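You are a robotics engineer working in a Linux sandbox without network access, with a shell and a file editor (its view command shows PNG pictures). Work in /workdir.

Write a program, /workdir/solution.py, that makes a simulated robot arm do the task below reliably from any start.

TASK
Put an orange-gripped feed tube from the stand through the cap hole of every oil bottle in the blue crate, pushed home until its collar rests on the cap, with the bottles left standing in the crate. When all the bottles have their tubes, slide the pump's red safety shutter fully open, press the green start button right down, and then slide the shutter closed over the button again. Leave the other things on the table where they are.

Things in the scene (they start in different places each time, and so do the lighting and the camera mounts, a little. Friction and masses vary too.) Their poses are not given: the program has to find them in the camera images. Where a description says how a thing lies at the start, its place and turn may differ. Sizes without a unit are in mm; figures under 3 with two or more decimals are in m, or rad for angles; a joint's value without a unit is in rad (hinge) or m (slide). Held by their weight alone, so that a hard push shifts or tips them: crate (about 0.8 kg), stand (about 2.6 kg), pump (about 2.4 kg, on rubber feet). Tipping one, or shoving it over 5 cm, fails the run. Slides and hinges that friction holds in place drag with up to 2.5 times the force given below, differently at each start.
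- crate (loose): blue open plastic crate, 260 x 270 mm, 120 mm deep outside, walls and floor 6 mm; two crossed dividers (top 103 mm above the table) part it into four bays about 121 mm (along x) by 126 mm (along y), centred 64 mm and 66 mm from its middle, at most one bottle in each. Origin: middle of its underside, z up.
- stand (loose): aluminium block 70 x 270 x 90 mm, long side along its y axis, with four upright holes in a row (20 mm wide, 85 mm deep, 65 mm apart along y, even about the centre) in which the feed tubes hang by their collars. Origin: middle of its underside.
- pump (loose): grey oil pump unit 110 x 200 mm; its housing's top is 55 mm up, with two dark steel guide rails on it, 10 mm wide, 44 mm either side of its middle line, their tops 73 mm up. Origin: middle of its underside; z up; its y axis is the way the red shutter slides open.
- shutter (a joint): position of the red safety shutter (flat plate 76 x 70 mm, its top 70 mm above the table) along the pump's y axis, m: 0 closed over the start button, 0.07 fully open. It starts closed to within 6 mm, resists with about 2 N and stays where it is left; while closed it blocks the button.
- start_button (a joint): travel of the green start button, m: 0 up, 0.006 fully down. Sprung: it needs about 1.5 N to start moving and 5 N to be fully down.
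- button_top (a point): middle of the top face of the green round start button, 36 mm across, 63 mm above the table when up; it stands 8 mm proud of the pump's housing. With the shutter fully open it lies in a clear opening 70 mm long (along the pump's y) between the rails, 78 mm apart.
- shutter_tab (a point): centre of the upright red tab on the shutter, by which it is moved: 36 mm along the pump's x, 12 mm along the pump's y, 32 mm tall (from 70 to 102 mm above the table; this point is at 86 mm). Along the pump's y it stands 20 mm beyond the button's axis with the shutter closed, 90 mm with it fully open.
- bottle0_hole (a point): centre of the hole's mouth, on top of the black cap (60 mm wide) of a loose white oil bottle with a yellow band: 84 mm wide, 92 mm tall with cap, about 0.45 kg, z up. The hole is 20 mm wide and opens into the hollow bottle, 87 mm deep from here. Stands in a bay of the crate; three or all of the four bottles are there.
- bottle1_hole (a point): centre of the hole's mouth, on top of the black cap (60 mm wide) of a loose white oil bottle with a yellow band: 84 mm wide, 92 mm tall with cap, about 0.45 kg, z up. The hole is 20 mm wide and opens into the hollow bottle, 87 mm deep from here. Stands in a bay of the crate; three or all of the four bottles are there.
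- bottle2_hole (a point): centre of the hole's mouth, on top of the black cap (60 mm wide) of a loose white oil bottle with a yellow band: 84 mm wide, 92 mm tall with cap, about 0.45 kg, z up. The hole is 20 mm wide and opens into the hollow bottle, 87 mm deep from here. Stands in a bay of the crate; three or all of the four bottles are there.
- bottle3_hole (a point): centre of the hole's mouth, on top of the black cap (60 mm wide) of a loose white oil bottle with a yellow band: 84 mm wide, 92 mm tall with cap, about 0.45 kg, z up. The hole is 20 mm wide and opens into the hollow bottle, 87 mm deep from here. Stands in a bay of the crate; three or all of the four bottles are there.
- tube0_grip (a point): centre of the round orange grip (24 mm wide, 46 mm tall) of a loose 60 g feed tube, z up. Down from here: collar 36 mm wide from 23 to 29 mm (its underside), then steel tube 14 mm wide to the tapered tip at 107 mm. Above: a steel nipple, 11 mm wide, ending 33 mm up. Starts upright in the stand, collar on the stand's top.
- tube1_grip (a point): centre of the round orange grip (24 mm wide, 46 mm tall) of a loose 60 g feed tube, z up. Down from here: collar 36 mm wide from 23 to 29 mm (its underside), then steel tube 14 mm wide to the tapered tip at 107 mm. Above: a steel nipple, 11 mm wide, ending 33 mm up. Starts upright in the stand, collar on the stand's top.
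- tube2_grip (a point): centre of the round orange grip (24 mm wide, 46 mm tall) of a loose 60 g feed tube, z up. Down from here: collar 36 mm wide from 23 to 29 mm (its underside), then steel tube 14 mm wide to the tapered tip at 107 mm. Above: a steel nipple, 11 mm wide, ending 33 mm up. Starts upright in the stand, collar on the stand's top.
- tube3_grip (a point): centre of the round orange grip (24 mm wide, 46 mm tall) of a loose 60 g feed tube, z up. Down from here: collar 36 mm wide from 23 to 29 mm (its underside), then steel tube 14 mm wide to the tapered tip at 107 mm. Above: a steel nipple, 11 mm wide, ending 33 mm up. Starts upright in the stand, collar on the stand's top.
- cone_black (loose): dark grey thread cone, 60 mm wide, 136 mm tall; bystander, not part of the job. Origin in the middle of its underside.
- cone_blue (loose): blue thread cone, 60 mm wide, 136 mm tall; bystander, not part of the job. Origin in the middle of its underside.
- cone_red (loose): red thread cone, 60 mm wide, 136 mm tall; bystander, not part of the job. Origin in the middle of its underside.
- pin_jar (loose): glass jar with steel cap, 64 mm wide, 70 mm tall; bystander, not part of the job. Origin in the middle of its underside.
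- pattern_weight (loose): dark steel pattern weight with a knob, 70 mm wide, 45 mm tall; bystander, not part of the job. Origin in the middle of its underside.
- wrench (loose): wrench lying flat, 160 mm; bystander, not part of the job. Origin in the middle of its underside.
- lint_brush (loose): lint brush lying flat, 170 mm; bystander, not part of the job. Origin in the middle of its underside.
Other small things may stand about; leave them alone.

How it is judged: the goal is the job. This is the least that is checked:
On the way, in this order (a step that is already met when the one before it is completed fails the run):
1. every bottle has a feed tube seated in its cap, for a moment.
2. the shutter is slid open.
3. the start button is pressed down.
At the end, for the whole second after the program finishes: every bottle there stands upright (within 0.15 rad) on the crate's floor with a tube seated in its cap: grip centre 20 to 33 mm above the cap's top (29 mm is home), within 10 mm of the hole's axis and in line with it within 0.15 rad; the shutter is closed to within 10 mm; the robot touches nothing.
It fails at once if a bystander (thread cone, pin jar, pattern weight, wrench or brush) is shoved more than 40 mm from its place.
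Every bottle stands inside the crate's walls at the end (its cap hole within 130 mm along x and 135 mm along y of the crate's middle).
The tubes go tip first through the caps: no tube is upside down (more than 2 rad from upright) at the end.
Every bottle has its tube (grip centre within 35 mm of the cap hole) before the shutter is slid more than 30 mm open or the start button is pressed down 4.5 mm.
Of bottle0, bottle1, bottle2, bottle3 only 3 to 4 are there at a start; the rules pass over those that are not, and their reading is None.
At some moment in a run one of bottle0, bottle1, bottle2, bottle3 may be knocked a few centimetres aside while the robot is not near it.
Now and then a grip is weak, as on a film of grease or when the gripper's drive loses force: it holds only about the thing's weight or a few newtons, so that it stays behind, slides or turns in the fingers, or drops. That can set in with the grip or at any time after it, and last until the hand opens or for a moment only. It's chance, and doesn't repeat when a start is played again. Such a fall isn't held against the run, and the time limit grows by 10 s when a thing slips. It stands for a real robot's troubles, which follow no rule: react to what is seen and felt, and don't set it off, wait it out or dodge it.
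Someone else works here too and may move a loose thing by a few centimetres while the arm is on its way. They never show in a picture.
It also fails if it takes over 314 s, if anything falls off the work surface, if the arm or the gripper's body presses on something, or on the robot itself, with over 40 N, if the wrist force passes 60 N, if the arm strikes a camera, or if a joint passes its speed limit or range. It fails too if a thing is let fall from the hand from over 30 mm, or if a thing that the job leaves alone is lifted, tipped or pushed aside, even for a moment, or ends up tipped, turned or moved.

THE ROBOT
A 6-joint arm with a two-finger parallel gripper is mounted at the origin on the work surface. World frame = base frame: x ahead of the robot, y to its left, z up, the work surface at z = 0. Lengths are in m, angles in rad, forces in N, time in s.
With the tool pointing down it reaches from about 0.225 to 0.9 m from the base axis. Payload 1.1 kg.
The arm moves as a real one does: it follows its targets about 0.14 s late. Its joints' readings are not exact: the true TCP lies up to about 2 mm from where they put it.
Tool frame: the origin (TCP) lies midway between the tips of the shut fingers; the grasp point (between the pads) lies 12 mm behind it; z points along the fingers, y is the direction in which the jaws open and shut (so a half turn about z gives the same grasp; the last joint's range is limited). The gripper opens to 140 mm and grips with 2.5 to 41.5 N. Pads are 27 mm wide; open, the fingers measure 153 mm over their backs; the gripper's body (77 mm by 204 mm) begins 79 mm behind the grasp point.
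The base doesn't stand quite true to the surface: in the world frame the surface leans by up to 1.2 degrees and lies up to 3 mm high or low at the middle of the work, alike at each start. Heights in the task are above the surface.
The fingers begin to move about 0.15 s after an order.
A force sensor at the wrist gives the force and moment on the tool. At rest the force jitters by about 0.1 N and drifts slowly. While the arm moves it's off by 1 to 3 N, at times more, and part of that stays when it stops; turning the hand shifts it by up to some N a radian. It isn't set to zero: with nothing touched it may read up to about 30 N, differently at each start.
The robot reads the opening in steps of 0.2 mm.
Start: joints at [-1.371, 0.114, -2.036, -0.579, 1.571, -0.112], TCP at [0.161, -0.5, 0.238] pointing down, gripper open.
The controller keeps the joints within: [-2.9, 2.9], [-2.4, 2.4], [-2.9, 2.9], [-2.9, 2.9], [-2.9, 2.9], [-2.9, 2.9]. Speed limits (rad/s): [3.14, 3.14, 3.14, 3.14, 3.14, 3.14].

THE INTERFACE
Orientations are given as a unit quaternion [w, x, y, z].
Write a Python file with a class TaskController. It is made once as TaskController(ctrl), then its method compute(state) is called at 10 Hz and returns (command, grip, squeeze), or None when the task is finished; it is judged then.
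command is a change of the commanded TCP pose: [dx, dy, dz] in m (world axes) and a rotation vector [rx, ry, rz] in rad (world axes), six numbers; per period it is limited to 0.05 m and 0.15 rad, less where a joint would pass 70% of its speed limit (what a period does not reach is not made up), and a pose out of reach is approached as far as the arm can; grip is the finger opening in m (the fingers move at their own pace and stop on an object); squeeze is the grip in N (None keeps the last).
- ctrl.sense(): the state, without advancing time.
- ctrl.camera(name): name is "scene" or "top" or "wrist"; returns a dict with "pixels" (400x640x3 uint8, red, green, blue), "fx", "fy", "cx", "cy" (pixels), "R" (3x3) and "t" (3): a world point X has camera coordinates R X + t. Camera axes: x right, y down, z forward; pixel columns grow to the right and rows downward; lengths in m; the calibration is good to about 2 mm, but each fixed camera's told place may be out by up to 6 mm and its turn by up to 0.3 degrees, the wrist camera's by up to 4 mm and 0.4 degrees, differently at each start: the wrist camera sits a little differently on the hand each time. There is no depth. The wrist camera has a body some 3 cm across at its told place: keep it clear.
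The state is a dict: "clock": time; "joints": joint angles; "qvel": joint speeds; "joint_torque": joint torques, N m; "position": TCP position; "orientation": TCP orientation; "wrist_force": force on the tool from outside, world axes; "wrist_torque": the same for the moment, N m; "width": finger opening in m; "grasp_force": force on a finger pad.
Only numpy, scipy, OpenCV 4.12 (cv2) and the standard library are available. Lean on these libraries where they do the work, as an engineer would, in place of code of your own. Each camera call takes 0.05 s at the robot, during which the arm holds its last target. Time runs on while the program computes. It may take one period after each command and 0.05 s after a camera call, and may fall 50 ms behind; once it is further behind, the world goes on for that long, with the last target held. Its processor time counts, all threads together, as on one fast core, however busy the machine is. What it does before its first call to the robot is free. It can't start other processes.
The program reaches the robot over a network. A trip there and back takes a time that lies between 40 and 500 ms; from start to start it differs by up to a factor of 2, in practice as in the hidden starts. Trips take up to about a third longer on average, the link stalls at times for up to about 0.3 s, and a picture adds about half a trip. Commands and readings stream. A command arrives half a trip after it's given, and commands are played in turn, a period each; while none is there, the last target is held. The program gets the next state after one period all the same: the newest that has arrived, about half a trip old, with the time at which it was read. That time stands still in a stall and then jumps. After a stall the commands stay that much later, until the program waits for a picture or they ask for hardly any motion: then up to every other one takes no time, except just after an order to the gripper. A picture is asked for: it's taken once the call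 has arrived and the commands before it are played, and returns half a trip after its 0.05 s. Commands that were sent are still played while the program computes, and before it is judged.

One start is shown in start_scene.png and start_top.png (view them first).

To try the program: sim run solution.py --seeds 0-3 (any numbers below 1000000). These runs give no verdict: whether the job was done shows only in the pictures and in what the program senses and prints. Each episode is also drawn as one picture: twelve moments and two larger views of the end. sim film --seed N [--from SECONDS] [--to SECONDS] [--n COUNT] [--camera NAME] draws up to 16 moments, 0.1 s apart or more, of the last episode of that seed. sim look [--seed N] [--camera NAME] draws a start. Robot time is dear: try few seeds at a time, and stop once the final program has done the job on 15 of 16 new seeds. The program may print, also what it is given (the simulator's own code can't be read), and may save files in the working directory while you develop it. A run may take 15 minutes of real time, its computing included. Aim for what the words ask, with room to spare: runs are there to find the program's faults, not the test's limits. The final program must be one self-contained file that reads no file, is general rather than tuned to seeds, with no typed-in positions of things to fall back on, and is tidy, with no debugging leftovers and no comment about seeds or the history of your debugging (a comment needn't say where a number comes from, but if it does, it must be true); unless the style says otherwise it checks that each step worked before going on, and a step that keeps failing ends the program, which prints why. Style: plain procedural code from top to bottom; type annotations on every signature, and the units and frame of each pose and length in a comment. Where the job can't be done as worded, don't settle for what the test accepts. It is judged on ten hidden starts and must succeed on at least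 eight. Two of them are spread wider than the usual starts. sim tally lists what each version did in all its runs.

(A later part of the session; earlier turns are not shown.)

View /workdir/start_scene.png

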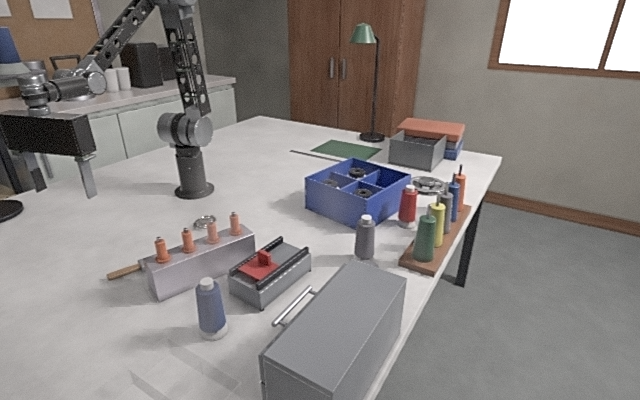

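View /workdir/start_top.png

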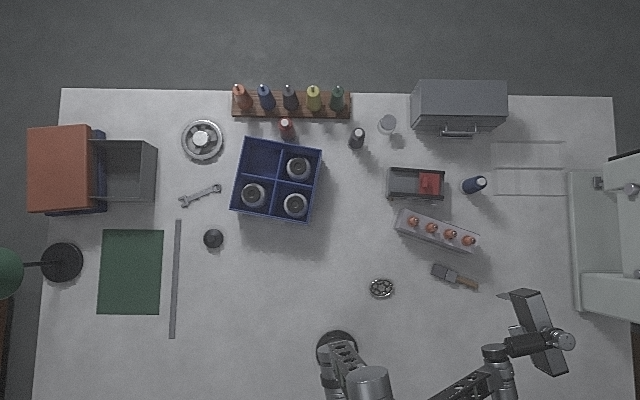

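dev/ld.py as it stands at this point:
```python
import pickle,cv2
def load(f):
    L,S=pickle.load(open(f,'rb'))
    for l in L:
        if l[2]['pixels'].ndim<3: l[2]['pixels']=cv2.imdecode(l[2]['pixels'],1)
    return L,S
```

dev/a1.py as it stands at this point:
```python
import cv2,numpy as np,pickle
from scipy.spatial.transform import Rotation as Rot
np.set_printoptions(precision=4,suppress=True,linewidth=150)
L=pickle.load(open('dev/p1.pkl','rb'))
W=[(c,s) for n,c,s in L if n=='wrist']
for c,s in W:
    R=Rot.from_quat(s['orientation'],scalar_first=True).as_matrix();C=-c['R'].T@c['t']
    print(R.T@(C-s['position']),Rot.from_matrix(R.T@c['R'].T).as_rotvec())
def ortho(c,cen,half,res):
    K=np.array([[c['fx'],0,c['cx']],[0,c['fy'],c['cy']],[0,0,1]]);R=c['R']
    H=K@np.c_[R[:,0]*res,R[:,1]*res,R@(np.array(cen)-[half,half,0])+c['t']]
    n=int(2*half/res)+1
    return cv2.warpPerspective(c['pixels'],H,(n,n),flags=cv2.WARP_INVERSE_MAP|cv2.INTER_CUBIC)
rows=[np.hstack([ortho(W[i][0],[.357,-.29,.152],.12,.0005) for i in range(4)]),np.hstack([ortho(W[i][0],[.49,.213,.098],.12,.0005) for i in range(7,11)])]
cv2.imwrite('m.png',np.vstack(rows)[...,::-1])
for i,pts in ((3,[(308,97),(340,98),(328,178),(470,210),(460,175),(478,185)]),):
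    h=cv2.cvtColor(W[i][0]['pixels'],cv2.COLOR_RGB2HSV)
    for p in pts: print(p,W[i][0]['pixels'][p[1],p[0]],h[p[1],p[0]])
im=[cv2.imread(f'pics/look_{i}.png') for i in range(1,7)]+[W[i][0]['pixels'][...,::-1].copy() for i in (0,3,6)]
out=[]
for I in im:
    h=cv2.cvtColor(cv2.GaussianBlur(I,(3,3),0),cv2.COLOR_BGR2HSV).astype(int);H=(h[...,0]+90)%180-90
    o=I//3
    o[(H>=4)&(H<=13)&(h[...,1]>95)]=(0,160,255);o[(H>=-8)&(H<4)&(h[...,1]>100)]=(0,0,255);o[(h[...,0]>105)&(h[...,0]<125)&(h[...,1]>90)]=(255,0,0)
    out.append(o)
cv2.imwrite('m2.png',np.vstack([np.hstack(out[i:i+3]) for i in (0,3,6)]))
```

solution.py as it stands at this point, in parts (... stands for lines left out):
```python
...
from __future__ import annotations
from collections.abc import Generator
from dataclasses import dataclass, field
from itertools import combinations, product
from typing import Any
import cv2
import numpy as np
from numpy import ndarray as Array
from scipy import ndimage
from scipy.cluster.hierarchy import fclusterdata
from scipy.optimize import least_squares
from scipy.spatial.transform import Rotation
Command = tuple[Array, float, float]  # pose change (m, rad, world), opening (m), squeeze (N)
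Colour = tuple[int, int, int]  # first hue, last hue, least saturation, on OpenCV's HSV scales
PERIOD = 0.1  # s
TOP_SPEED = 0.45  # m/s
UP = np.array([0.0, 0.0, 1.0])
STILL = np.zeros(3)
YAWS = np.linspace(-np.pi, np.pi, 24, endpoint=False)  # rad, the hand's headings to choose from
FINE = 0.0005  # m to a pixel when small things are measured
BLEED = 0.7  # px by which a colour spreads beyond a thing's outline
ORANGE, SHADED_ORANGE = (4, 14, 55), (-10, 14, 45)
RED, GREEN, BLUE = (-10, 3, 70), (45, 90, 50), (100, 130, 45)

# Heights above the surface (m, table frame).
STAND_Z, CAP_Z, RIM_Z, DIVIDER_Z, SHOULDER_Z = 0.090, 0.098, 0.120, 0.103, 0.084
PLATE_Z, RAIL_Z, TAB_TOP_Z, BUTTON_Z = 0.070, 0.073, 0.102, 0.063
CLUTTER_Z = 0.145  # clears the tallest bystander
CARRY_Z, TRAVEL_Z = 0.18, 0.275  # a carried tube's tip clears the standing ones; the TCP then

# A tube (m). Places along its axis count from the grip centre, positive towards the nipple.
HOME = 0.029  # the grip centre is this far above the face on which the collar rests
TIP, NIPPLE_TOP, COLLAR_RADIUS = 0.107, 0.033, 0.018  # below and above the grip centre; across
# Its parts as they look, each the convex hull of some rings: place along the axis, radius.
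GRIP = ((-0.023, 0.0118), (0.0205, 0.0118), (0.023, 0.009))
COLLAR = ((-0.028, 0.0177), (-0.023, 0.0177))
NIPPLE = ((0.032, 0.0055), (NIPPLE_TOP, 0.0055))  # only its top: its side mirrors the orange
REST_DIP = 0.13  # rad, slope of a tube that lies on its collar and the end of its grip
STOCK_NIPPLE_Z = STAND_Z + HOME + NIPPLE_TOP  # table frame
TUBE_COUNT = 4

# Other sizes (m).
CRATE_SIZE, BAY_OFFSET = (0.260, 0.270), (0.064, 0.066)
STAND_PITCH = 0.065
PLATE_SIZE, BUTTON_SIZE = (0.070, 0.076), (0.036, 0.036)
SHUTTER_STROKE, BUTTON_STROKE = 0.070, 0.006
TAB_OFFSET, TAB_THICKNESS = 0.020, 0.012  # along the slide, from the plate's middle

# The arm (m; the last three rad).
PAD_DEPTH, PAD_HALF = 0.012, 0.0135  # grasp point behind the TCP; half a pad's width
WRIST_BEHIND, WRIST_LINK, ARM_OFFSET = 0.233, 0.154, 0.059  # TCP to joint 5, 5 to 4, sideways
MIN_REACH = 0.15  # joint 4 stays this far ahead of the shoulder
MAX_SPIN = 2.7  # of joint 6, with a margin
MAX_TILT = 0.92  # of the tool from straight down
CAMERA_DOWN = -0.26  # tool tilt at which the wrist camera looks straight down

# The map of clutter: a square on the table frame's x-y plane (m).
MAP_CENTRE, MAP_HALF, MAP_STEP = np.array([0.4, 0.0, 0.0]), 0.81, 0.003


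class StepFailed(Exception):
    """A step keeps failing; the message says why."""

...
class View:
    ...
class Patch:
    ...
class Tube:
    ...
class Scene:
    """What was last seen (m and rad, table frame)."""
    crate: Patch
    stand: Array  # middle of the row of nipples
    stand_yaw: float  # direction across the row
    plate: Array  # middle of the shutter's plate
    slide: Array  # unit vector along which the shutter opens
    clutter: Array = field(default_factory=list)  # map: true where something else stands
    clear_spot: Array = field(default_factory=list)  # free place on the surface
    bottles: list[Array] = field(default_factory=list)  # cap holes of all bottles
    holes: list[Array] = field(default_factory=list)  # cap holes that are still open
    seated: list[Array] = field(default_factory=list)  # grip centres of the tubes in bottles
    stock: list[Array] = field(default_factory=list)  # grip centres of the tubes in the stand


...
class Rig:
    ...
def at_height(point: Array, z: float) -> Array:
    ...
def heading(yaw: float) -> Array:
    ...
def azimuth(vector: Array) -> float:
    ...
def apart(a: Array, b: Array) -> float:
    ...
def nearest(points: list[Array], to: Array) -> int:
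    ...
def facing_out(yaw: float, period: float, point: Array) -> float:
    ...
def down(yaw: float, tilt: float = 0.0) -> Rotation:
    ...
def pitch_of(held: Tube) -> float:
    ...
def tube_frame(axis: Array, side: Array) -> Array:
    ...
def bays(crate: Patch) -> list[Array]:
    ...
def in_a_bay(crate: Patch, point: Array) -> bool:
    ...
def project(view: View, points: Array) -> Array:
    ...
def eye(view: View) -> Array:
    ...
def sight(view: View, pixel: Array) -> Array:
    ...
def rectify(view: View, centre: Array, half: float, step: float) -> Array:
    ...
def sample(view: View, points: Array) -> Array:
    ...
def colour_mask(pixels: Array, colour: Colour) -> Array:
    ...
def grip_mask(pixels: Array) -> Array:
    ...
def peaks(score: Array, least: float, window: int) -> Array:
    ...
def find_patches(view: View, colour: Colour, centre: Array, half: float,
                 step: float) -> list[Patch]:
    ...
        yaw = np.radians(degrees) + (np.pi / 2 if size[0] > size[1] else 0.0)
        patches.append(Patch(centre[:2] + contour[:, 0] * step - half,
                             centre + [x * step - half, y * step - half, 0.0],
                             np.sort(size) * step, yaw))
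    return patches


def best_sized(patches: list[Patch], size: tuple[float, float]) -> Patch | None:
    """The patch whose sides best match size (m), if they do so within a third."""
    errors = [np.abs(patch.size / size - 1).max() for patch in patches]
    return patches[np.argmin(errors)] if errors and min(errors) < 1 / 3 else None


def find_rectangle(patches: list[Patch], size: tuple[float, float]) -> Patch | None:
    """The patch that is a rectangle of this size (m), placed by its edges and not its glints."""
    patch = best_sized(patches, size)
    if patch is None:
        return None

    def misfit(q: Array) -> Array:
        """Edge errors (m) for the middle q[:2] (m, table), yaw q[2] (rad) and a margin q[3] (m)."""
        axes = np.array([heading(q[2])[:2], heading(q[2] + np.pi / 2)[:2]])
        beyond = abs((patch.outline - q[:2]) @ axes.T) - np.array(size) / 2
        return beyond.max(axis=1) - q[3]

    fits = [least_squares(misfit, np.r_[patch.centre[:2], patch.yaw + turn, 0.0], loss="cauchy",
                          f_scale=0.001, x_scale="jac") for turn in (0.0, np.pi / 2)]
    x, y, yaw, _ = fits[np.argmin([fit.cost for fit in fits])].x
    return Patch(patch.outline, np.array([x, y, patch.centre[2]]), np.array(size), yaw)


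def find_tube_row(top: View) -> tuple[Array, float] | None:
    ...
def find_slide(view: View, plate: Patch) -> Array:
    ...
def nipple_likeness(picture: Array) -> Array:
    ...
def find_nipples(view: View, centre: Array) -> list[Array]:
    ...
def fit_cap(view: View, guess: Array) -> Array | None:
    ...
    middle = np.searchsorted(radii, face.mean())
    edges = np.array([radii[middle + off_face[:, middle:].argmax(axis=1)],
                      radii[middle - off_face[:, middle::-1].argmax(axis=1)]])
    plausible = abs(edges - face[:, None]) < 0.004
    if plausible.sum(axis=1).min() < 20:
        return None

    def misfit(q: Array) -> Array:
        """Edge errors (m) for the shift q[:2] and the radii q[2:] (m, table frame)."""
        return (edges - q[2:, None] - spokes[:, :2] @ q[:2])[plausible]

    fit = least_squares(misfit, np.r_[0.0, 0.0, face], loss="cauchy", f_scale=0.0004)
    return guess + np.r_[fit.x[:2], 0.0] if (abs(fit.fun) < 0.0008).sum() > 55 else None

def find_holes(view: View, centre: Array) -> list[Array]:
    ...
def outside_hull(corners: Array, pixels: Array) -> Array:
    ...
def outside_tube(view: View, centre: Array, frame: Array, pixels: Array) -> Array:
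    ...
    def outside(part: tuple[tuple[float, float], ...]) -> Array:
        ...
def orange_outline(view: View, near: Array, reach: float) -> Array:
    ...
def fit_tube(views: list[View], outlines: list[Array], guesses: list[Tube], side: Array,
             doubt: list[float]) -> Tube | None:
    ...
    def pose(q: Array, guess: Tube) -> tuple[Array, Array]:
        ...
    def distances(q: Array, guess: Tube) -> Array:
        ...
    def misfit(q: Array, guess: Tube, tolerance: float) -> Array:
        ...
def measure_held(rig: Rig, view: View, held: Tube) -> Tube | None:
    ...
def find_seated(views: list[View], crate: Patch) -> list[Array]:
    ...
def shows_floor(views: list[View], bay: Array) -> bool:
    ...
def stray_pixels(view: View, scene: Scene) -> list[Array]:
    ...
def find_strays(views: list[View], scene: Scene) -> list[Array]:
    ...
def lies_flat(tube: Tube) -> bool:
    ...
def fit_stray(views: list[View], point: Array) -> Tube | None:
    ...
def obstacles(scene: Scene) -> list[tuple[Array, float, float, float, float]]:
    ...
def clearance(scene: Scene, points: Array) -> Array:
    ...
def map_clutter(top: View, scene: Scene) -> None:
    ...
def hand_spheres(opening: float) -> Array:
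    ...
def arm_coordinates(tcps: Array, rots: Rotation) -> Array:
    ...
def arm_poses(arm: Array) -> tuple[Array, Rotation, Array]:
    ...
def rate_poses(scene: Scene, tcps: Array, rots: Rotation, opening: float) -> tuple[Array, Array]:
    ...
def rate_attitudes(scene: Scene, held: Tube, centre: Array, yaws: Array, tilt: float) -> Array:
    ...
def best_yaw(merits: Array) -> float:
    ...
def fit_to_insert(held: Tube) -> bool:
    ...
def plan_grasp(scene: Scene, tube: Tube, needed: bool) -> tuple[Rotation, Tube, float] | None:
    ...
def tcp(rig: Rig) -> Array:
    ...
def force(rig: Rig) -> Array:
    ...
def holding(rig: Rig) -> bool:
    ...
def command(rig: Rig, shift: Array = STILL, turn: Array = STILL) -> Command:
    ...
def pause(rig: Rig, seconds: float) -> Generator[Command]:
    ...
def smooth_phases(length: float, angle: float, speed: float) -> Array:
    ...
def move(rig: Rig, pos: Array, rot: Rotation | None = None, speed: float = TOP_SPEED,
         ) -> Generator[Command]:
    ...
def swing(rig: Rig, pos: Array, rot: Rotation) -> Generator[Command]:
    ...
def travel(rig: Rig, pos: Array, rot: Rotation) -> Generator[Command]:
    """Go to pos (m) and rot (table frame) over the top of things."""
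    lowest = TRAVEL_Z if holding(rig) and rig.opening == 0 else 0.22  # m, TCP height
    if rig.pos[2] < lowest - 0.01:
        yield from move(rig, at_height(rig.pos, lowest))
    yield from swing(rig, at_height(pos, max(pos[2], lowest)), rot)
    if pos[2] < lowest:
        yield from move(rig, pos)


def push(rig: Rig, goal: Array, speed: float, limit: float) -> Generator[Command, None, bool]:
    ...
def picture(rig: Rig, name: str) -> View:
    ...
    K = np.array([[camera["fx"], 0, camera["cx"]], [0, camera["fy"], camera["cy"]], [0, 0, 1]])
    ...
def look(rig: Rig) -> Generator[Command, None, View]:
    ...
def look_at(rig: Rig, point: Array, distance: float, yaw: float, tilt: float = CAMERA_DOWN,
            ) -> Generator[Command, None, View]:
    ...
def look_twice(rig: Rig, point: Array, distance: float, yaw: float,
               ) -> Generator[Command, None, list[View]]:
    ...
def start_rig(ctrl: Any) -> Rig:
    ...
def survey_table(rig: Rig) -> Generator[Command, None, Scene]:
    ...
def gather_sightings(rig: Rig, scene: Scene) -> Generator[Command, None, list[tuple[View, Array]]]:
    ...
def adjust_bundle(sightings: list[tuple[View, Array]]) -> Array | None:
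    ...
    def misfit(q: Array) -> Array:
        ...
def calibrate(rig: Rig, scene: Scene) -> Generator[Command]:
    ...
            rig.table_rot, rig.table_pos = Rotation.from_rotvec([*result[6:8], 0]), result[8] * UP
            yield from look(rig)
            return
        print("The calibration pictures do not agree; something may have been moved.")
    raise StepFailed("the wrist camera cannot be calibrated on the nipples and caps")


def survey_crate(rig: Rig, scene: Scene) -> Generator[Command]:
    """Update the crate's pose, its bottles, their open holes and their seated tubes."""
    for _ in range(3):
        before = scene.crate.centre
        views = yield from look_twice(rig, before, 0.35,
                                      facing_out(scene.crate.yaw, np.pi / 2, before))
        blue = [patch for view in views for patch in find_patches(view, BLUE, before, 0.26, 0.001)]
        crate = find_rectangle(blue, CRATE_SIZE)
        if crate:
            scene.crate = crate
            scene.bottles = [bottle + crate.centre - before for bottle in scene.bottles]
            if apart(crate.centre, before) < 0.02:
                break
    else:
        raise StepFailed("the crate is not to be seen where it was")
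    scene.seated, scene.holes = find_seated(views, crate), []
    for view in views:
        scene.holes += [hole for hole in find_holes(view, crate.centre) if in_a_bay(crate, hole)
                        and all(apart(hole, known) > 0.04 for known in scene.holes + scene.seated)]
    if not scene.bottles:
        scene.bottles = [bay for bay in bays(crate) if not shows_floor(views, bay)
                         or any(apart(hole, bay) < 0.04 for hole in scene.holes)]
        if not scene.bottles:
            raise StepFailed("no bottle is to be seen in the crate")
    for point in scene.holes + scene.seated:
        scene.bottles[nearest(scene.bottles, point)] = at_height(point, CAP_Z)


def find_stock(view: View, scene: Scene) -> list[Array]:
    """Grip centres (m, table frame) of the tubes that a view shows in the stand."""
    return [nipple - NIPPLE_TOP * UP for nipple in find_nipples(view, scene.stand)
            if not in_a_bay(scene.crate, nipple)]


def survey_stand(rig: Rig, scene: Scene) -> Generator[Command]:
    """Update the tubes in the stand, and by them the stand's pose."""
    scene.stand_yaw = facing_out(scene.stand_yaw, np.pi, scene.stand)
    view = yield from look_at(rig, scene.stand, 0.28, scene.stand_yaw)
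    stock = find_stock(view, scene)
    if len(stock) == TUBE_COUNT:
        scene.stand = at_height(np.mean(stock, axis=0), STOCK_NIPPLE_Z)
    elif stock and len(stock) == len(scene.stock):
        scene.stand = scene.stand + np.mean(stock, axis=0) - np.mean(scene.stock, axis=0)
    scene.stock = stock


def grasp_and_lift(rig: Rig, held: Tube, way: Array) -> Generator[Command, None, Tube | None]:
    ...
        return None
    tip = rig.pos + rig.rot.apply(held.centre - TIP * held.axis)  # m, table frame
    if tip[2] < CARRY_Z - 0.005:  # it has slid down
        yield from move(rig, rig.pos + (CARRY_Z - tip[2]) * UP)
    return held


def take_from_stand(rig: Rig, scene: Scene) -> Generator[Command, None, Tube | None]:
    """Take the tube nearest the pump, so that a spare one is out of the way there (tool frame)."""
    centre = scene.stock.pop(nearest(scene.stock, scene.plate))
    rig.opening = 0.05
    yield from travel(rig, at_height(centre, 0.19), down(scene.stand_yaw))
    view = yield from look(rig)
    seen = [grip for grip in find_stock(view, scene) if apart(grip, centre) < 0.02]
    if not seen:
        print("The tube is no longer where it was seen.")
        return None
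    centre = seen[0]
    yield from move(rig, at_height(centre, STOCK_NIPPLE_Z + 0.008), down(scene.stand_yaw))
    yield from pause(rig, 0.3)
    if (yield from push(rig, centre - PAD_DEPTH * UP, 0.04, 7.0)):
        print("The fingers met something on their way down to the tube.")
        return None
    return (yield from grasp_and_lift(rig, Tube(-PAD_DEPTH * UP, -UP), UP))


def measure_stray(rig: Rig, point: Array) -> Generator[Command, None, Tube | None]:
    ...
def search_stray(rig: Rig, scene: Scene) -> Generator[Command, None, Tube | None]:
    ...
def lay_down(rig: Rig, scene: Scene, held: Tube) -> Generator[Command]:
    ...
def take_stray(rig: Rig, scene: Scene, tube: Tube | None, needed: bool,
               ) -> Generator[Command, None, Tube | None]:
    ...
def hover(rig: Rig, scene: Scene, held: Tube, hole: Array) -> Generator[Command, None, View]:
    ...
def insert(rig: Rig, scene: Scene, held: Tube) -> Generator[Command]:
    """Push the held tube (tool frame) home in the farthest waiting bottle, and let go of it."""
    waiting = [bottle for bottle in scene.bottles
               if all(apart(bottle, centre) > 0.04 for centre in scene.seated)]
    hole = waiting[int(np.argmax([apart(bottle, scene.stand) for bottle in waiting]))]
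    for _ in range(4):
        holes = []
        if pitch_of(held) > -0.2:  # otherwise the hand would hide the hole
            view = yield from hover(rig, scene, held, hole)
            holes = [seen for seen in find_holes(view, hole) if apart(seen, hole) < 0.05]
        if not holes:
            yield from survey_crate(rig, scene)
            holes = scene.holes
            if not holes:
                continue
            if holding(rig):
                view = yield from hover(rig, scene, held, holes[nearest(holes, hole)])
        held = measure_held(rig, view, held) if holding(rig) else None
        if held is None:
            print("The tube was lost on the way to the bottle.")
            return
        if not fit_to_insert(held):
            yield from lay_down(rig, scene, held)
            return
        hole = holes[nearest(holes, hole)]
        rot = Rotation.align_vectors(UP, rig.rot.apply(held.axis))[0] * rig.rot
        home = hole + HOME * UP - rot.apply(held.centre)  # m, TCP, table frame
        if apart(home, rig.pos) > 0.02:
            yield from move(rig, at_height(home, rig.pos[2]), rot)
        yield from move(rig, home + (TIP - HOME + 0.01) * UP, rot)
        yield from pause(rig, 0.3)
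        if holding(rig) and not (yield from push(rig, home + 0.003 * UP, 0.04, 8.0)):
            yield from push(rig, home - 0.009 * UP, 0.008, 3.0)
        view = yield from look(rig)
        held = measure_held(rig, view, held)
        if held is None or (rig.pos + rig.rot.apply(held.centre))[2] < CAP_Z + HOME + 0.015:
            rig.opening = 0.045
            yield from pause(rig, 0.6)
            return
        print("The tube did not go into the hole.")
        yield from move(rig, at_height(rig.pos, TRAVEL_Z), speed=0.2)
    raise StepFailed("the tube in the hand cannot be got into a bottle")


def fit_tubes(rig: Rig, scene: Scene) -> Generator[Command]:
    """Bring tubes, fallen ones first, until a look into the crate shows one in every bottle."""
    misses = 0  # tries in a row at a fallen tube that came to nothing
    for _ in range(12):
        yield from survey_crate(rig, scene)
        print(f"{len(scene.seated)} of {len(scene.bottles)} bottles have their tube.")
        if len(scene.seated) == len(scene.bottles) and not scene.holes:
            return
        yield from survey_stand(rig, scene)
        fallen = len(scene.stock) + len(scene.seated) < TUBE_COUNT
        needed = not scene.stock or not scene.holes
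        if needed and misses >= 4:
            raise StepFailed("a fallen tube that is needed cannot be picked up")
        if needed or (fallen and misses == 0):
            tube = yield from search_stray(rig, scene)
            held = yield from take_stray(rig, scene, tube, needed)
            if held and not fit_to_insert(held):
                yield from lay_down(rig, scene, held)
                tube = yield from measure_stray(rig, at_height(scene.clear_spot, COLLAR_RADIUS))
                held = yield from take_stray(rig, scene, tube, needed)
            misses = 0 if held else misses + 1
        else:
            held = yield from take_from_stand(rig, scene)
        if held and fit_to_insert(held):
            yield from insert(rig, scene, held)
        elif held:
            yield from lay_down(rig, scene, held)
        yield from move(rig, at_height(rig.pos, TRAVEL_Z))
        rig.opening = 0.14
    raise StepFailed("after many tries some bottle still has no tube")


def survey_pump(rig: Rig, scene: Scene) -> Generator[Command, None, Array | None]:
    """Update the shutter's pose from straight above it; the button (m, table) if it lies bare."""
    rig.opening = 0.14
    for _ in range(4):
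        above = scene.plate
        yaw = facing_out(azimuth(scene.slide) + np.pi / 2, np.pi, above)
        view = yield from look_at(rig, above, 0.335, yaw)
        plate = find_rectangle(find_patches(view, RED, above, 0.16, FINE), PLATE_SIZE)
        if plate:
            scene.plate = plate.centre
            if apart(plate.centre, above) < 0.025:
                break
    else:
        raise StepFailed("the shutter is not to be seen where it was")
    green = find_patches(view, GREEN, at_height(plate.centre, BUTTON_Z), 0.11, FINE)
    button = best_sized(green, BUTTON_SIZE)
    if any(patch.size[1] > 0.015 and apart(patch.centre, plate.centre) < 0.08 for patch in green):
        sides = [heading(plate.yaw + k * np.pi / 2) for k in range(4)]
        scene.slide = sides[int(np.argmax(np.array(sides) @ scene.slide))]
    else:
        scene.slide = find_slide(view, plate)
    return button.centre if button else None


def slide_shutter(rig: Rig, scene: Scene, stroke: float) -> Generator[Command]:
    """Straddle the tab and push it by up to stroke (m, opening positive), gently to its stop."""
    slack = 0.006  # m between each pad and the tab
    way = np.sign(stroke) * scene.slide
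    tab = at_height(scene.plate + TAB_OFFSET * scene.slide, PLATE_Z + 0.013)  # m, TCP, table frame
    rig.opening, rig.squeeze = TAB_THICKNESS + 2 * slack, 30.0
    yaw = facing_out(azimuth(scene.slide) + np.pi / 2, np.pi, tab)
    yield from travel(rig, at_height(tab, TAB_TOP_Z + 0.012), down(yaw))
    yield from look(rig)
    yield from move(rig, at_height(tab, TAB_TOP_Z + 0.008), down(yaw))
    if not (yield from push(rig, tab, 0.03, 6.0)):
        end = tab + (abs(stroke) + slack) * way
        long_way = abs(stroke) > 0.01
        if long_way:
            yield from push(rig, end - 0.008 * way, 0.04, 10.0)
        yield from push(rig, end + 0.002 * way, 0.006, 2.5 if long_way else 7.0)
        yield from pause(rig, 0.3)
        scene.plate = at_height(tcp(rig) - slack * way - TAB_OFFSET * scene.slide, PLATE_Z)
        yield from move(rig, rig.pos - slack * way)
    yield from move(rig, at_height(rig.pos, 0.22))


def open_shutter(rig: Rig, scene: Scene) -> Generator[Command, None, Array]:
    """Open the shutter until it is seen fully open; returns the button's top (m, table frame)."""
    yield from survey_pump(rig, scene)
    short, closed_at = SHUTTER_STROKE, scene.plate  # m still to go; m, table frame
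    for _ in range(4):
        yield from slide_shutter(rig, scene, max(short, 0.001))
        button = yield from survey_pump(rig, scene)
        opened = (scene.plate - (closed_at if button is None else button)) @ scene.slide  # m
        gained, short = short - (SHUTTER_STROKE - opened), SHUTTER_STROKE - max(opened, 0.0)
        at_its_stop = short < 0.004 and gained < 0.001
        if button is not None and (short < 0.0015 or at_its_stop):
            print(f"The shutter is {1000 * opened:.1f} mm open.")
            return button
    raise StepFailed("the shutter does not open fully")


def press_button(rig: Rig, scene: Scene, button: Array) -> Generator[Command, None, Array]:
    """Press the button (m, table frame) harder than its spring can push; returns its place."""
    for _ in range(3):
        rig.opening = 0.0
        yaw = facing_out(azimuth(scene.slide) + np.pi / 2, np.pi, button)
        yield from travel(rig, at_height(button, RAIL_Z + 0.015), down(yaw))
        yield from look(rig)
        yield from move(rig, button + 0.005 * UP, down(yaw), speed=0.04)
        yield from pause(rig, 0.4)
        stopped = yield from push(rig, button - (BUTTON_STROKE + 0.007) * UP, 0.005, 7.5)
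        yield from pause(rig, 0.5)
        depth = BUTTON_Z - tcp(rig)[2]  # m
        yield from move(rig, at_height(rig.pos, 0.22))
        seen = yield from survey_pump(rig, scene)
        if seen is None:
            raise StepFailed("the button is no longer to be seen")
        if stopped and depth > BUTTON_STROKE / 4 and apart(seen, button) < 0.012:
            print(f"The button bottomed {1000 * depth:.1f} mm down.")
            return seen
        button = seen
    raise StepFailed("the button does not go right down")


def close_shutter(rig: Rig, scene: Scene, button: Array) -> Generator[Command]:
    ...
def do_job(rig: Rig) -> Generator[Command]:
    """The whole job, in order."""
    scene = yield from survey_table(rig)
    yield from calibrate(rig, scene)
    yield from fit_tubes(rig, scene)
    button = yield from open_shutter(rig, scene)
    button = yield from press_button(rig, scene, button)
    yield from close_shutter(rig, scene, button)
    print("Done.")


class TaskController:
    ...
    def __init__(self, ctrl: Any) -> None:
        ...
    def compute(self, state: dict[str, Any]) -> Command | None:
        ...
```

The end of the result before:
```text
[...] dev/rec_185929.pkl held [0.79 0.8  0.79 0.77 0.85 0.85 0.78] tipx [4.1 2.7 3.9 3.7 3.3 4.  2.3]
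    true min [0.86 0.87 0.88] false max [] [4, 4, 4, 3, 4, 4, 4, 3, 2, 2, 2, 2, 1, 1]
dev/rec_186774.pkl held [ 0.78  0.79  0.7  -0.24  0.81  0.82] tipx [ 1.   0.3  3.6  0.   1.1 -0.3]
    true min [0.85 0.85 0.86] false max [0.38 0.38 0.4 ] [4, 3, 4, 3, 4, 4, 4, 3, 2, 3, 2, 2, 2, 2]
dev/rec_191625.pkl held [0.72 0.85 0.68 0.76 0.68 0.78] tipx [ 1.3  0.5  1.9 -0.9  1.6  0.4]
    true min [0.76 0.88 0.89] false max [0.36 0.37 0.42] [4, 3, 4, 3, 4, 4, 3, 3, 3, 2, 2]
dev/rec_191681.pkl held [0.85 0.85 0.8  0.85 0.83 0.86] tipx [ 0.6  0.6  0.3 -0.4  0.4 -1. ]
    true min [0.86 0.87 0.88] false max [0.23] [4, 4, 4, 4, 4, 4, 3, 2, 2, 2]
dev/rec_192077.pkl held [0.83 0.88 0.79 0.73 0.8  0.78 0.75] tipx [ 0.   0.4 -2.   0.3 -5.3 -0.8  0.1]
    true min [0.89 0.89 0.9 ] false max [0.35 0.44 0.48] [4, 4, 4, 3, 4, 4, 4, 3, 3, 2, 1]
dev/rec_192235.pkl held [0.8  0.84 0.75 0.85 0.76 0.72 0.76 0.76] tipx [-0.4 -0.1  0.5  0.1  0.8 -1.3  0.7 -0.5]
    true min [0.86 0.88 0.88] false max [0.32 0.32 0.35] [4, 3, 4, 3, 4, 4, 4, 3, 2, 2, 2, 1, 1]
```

```bash
cd /workdir; cat > dev/a14.py <<'E'
import sys;sys.path.insert(0,'/workdir')
from solution import *
import pickle
L=pickle.load(open('dev/p1.pkl','rb'))
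V=[View(c['pixels'],np.array([[c['fx'],0,c['cx']],[0,c['fy'],c['cy']],[0,0,1]]),c['R'],c['t']) for n,c,s in L[:2]]
rows=[]
for v in V:
    rows.append(np.hstack([rectify(v,np.array([.8,-.42,z]),.24,.001) for z in (0,.1,.15,.2)]))
im=np.vstack(rows);im[:,240::481]=(255,0,0);im[240::481]=(255,0,0)
cv2.imwrite('m.png',im[...,::-1])
E
python3 dev/a14.py
```

View /workdir/m.png

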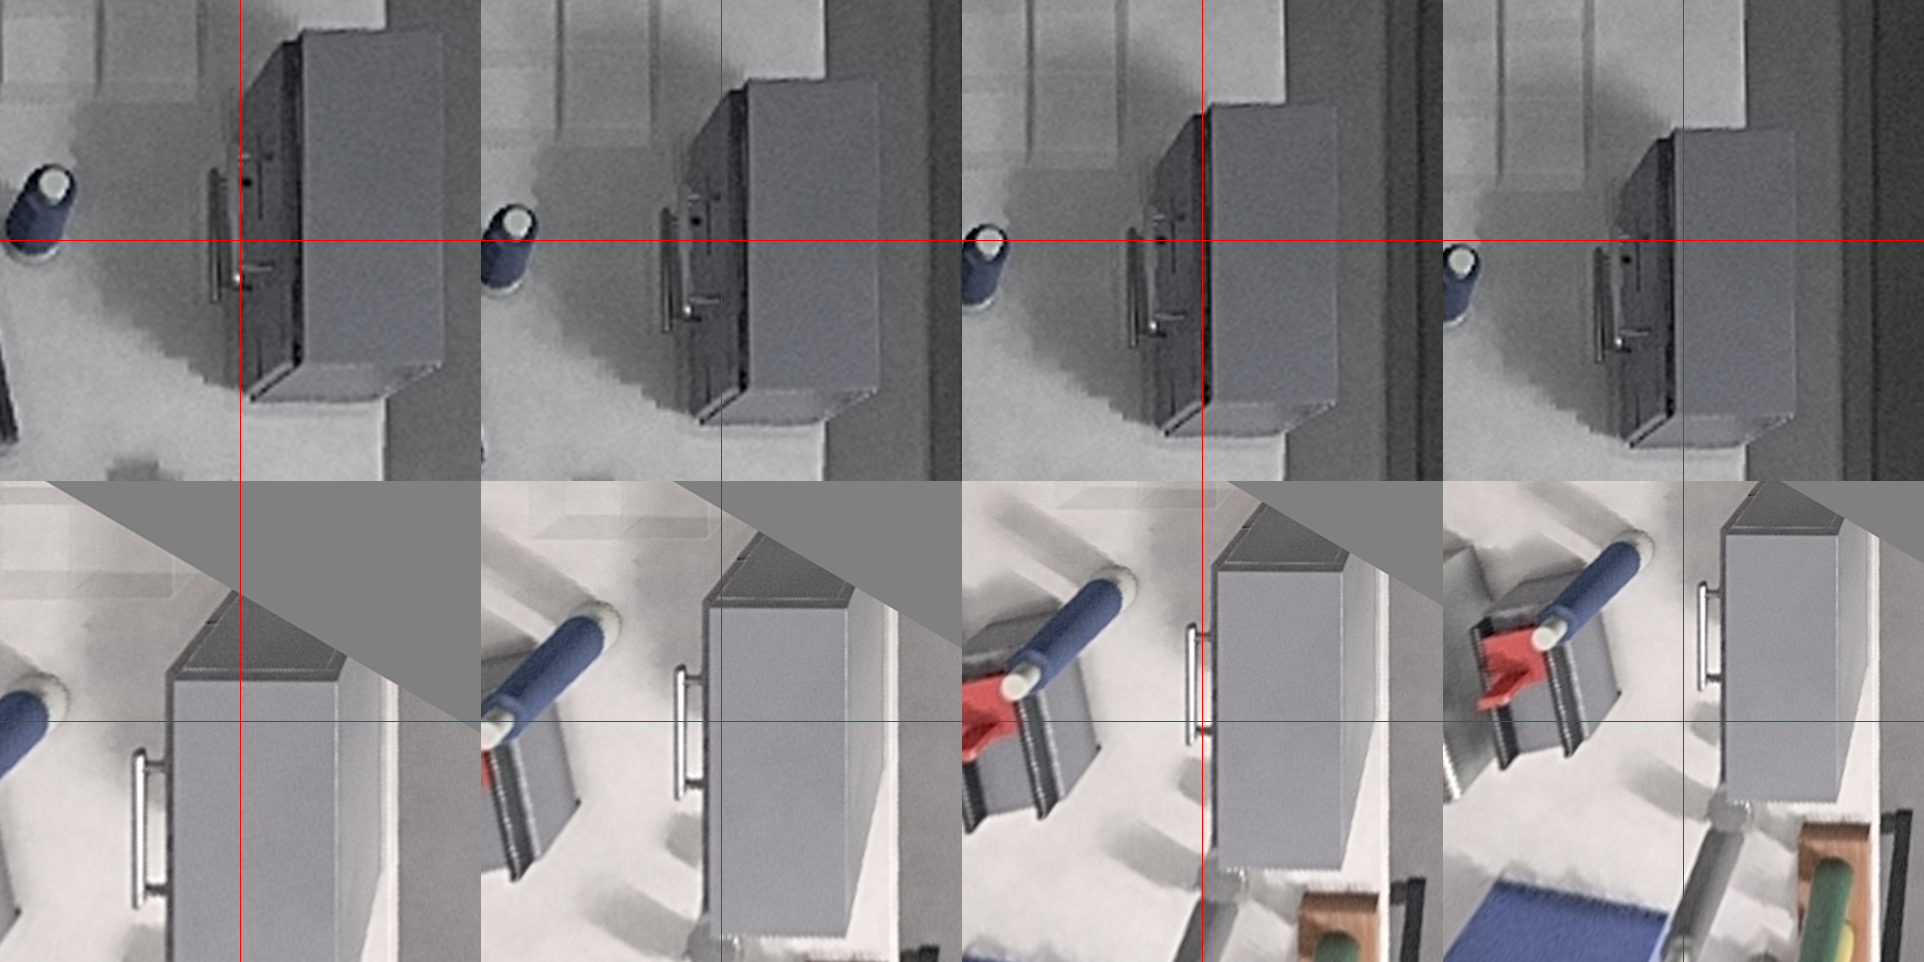

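```bash
cd /workdir; python3 - <<'E'
s=open('solution.py').read()
def rep(a,b):
    global s
    assert s.count(a)==1,(s.count(a),a)
    s=s.replace(a,b)
def block(a,b,new):
    global s
    i=s.index(a);j=s.index(b,i);s=s[:i]+new+s[j:]
rep("PLATE_SIZE, BUTTON_SIZE = (0.070, 0.076), (0.036, 0.036)","PLATE_SIZE, BUTTON_WIDTH = (0.070, 0.076), 0.036")
rep("the button (m, table) if it lies bare.","the button (m, table) if any shows.")
block("    green = find_patches(view, GREEN","def slide_shutter",'''    green = [patch for patch in
             find_patches(view, GREEN, at_height(plate.centre, BUTTON_Z), 0.11, FINE)
             if 0.015 < patch.size[1] < 0.05 and apart(patch.centre, plate.centre) < 0.08]
    if not green:
        scene.slide = find_slide(view, plate)
        return None
    button = green[np.argmax([patch.size.prod() for patch in green])]
    sides = np.array([heading(plate.yaw + k * np.pi / 2) for k in range(4)])
    scene.slide = sides[np.argmax(sides @ (plate.centre - button.centre))]
    covered = max(BUTTON_WIDTH - np.ptp(button.outline @ scene.slide[:2]), 0.0)  # m
    return button.centre + covered / 2 * scene.slide


''')
block("    yield from survey_pump(rig, scene)\n    short, closed_at","            print(f\"The shutter is {1000 * opened",'''    yield from survey_pump(rig, scene)
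    opened = 0.0  # m
    for _ in range(4):
        yield from slide_shutter(rig, scene, max(SHUTTER_STROKE - opened, 0.001))
        button = yield from survey_pump(rig, scene)
        before, opened = opened, 0.0 if button is None else (scene.plate - button) @ scene.slide
        at_its_stop = opened > SHUTTER_STROKE - 0.004 and opened - before < 0.001
        if opened > SHUTTER_STROKE - 0.0015 or at_its_stop:
''')
rep('''        yield from travel(rig, at_height(button, RAIL_Z + 0.015), down(yaw))
        yield from look(rig)
        yield from move(rig, button + 0.005 * UP, down(yaw), speed=0.04)
        yield from pause(rig, 0.4)
        stopped = yield from push(rig, button - (BUTTON_STROKE + 0.007) * UP, 0.005, 7.5)
        yield from pause(rig, 0.5)
''','''        yield from travel(rig, at_height(button, TAB_TOP_Z + 0.01), down(yaw))
        yield from look(rig)
        stopped = False
        if not (yield from push(rig, button + 0.005 * UP, 0.04, 6.0)):
            yield from pause(rig, 0.3)
            stopped = yield from push(rig, button - (BUTTON_STROKE + 0.007) * UP, 0.005, 7.5)
            yield from pause(rig, 0.5)
''')
block("def best_sized(","    def misfit(q: Array) -> Array:\n        \"\"\"Edge errors (m) for the middle",'''def find_rectangle(patches: list[Patch], size: tuple[float, float]) -> Patch | None:
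    """The patch that is a rectangle of this size (m), placed by its edges and not its glints."""
    errors = [np.abs(patch.size / size - 1).max() for patch in patches]
    if min(errors, default=1.0) > 1 / 3:
        return None
    patch = patches[np.argmin(errors)]

''')
rep("clutter: Array = field(default_factory=list)  #","clutter: Array | None = None  #")
rep("clear_spot: Array = field(default_factory=list)  #","clear_spot: Array | None = None  #")
block("# The arm (m; the last","# The map of clutter",'''# The arm (m).
PAD_DEPTH, PAD_HALF = 0.012, 0.0135  # grasp point behind the TCP; half a pad's width
WRIST_BEHIND, WRIST_LINK, ARM_OFFSET = 0.233, 0.154, 0.059  # TCP to joint 5, 5 to 4, sideways
MIN_REACH = 0.15  # joint 4 stays this far ahead of the shoulder

# The hand's angles (rad).
MAX_SPIN = 2.7  # of joint 6, with a margin
MAX_TILT = 0.92  # of the tool from straight down
CAMERA_DOWN = -0.26  # tool tilt at which the wrist camera looks straight down

''')
rep("CARRY_Z, TRAVEL_Z = 0.18, 0.275  # a carried tube's tip clears the standing ones; the TCP then",
"PASS_Z = 0.22  # of the TCP when the empty hand passes over things\nCARRY_Z = 0.18  # of a carried tube's tip, clear of the standing tubes\nTRAVEL_Z = 0.275  # of the TCP when a tube is carried")
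s=s.replace("at_height(rig.pos, 0.22)","at_height(rig.pos, PASS_Z)").replace("else 0.22  # m, TCP height","else PASS_Z")
rep("  # below and above the grip centre; across","  # tip below, nipple above the grip centre")
open('solution.py','w').write(s)
E
awk 'length>100{print FILENAME": "FNR}' solution.py; python3 -m pyflakes solution.py 2>&1 | head
for s in $(seq 100 129); do sim look --seed $s --camera top >/dev/null; done
cat > dev/a15.py <<'E'
import sys;sys.path.insert(0,'/workdir')
from solution import *
import solution as so,glob
from ld import load
L,S=load('dev/rec_191681.pkl');v=L[0][2];I=[]
for i in [*range(1,7),*range(9,51)]:
    top=View(cv2.imread(f'pics/look_{i}.png')[...,::-1].copy(),v['K'],v['R'],v['t'])
    so.picture=lambda r,n:top
    try: next(survey_table(None));print(i,'FAIL');continue
    except StopIteration as e: sc=e.value
    except Exception as e: print(i,'FAIL',repr(e));continue
    im=top.pixels.copy();P=lambda p:project(top,p).round().astype(int).tolist()
    for b in bays(sc.crate): cv2.circle(im,P(b),4,(0,255,0),-1)
    a=heading(sc.stand_yaw+np.pi/2)*.1;cv2.line(im,P(sc.stand-a),P(sc.stand+a),(255,255,0),1)
    cv2.arrowedLine(im,P(sc.plate),P(sc.plate+.12*sc.slide),(0,255,255),2);cv2.circle(im,P(sc.clear_spot),6,(255,0,255),2)
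    I.append(cv2.resize(im[100:320,190:510],(240,165),interpolation=cv2.INTER_AREA))
I+=[I[0]*0]*(-len(I)%8)
cv2.imwrite('m.png',np.vstack([np.hstack(I[i:i+8]) for i in range(0,len(I),8)])[...,::-1])
E
python3 dev/a15.py
cat > dev/mv.py <<'E'

import random as _rn
def _d(): return _rn.uniform(.035,.05)*heading(_rn.uniform(0,6.28))
def _pre(name,fn,times):
    f=globals()[name];n=[0]
    def g(*a,**k):
        n[0]+=1
        if n[0] in times: d=_d();print('  SHIFT',name,d);fn(a[1],d)
        return (yield from f(*a,**k))
    globals()[name]=g
def _st(s,d): s.stand=s.stand+d;s.stock=[p+d for p in s.stock]
def _cr(s,d): s.crate.centre=s.crate.centre+d;s.bottles=[p+d for p in s.bottles];s.seated=[p+d for p in s.seated]
def _pu(s,d): s.plate=s.plate+d
_pre('calibrate',lambda s,d:(_st(s,d),_cr(s,-d)),[1]);_pre('survey_stand',_st,[2]);_pre('take_from_stand',_st,[3]);_pre('insert',_cr,[1,3]);_pre('survey_crate',_cr,[3]);_pre('open_shutter',_pu,[1]);_pre('slide_shutter',lambda s,d:_pu(s,d*.6),[1])
E
cat solution.py dev/rec.py dev/mv.py > dev/d.py; sim run dev/d.py --seeds 18
```

View /workdir/m.png

```text
seed 18: ran (214.86 s, 1.47 s of it while the program computed)
  peaks (forces smoothed over 0.04 s; joint_speed as a share of its limit): {'wrist_N': 28.45, 'joint_speed': 0.38}; upsets: ['bottle1 knocked at 7.2 s']
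  printed:
      SHIFT calibrate [ 0.0053 -0.0427  0.    ]
      cal [ 0.4734  1.8332 -2.1728  0.5537 -0.5621  1.7713] [-6.4208 -5.3061  0.    ] [-0.     -0.     -5.2695] 25.3
      crate 31.9 holes 4 seated z []
    0 of 4 bottles have their tube.
      SHIFT insert [-0.0262  0.0397  0.    ]
      push 51.1 True err [1.2677 0.9623 9.7864] (0.008, 3.0)
      crate 60.1 holes 3 seated z [0.1276]
    1 of 4 bottles have their tube.
      SHIFT survey_stand [ 0.0419 -0.0078  0.    ]
      held 71.0 w 0.00043 None
    The tube did not stay in the fingers.
      SHIFT survey_crate [0.0363 0.0056 0.    ]
      crate 78.6 holes 3 seated z [0.1281]
    1 of 4 bottles have their tube.
      SHIFT take_from_stand [-0.0048 -0.0396  0.    ]
    The tube is no longer where it was seen.
      crate 88.0 holes 3 seated z [0.127]
    1 of 4 bottles have their tube.
      push 106.4 True err [ 1.0589  0.8324 10.2456] (0.008, 3.0)
      crate 112.6 holes 2 seated z [0.1289 0.1285]
    2 of 4 bottles have their tube.
      SHIFT insert [ 0.0295 -0.0231  0.    ]
      push 131.8 True err [1.5691 0.5837 9.6091] (0.008, 3.0)
      crate 140.3 holes 1 seated z [0.1284 0.1279 0.128 ]
    3 of 4 bottles have their tube.
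      push 159.9 True err [1.5372 0.4893 9.8856] (0.008, 3.0)
      crate 165.8 holes 0 seated z [0.1287 0.1279 0.1281 0.1275]
    4 of 4 bottles have their tube.
      SHIFT open_shutter [0.0337 0.0364 0.    ]
      SHIFT slide_shutter [ 0.0445 -0.0004  0.    ]
      push 174.0 True err [ 1.2059 -2.0967 18.7353] (0.03, 6.0)
      push 186.0 True err [ 1.0736 -2.4152 -0.6689] (0.006, 2.5)
    The shutter is 69.0 mm open.
      push 197.1 True err [-0.2998 -0.2117  7.0072] (0.005, 7.5)
    The button bottomed 6.1 mm down.
      push 209.8 True err [-0.6783  1.0291 -0.8721] (0.006, 2.5)
    The shutter is closed to within 0.8 mm.
    Done.
    /workdir/dev/rec_199319.pkl
seed 18 drawn, picture: /workdir/pics/film_20_18.png
1 run
```

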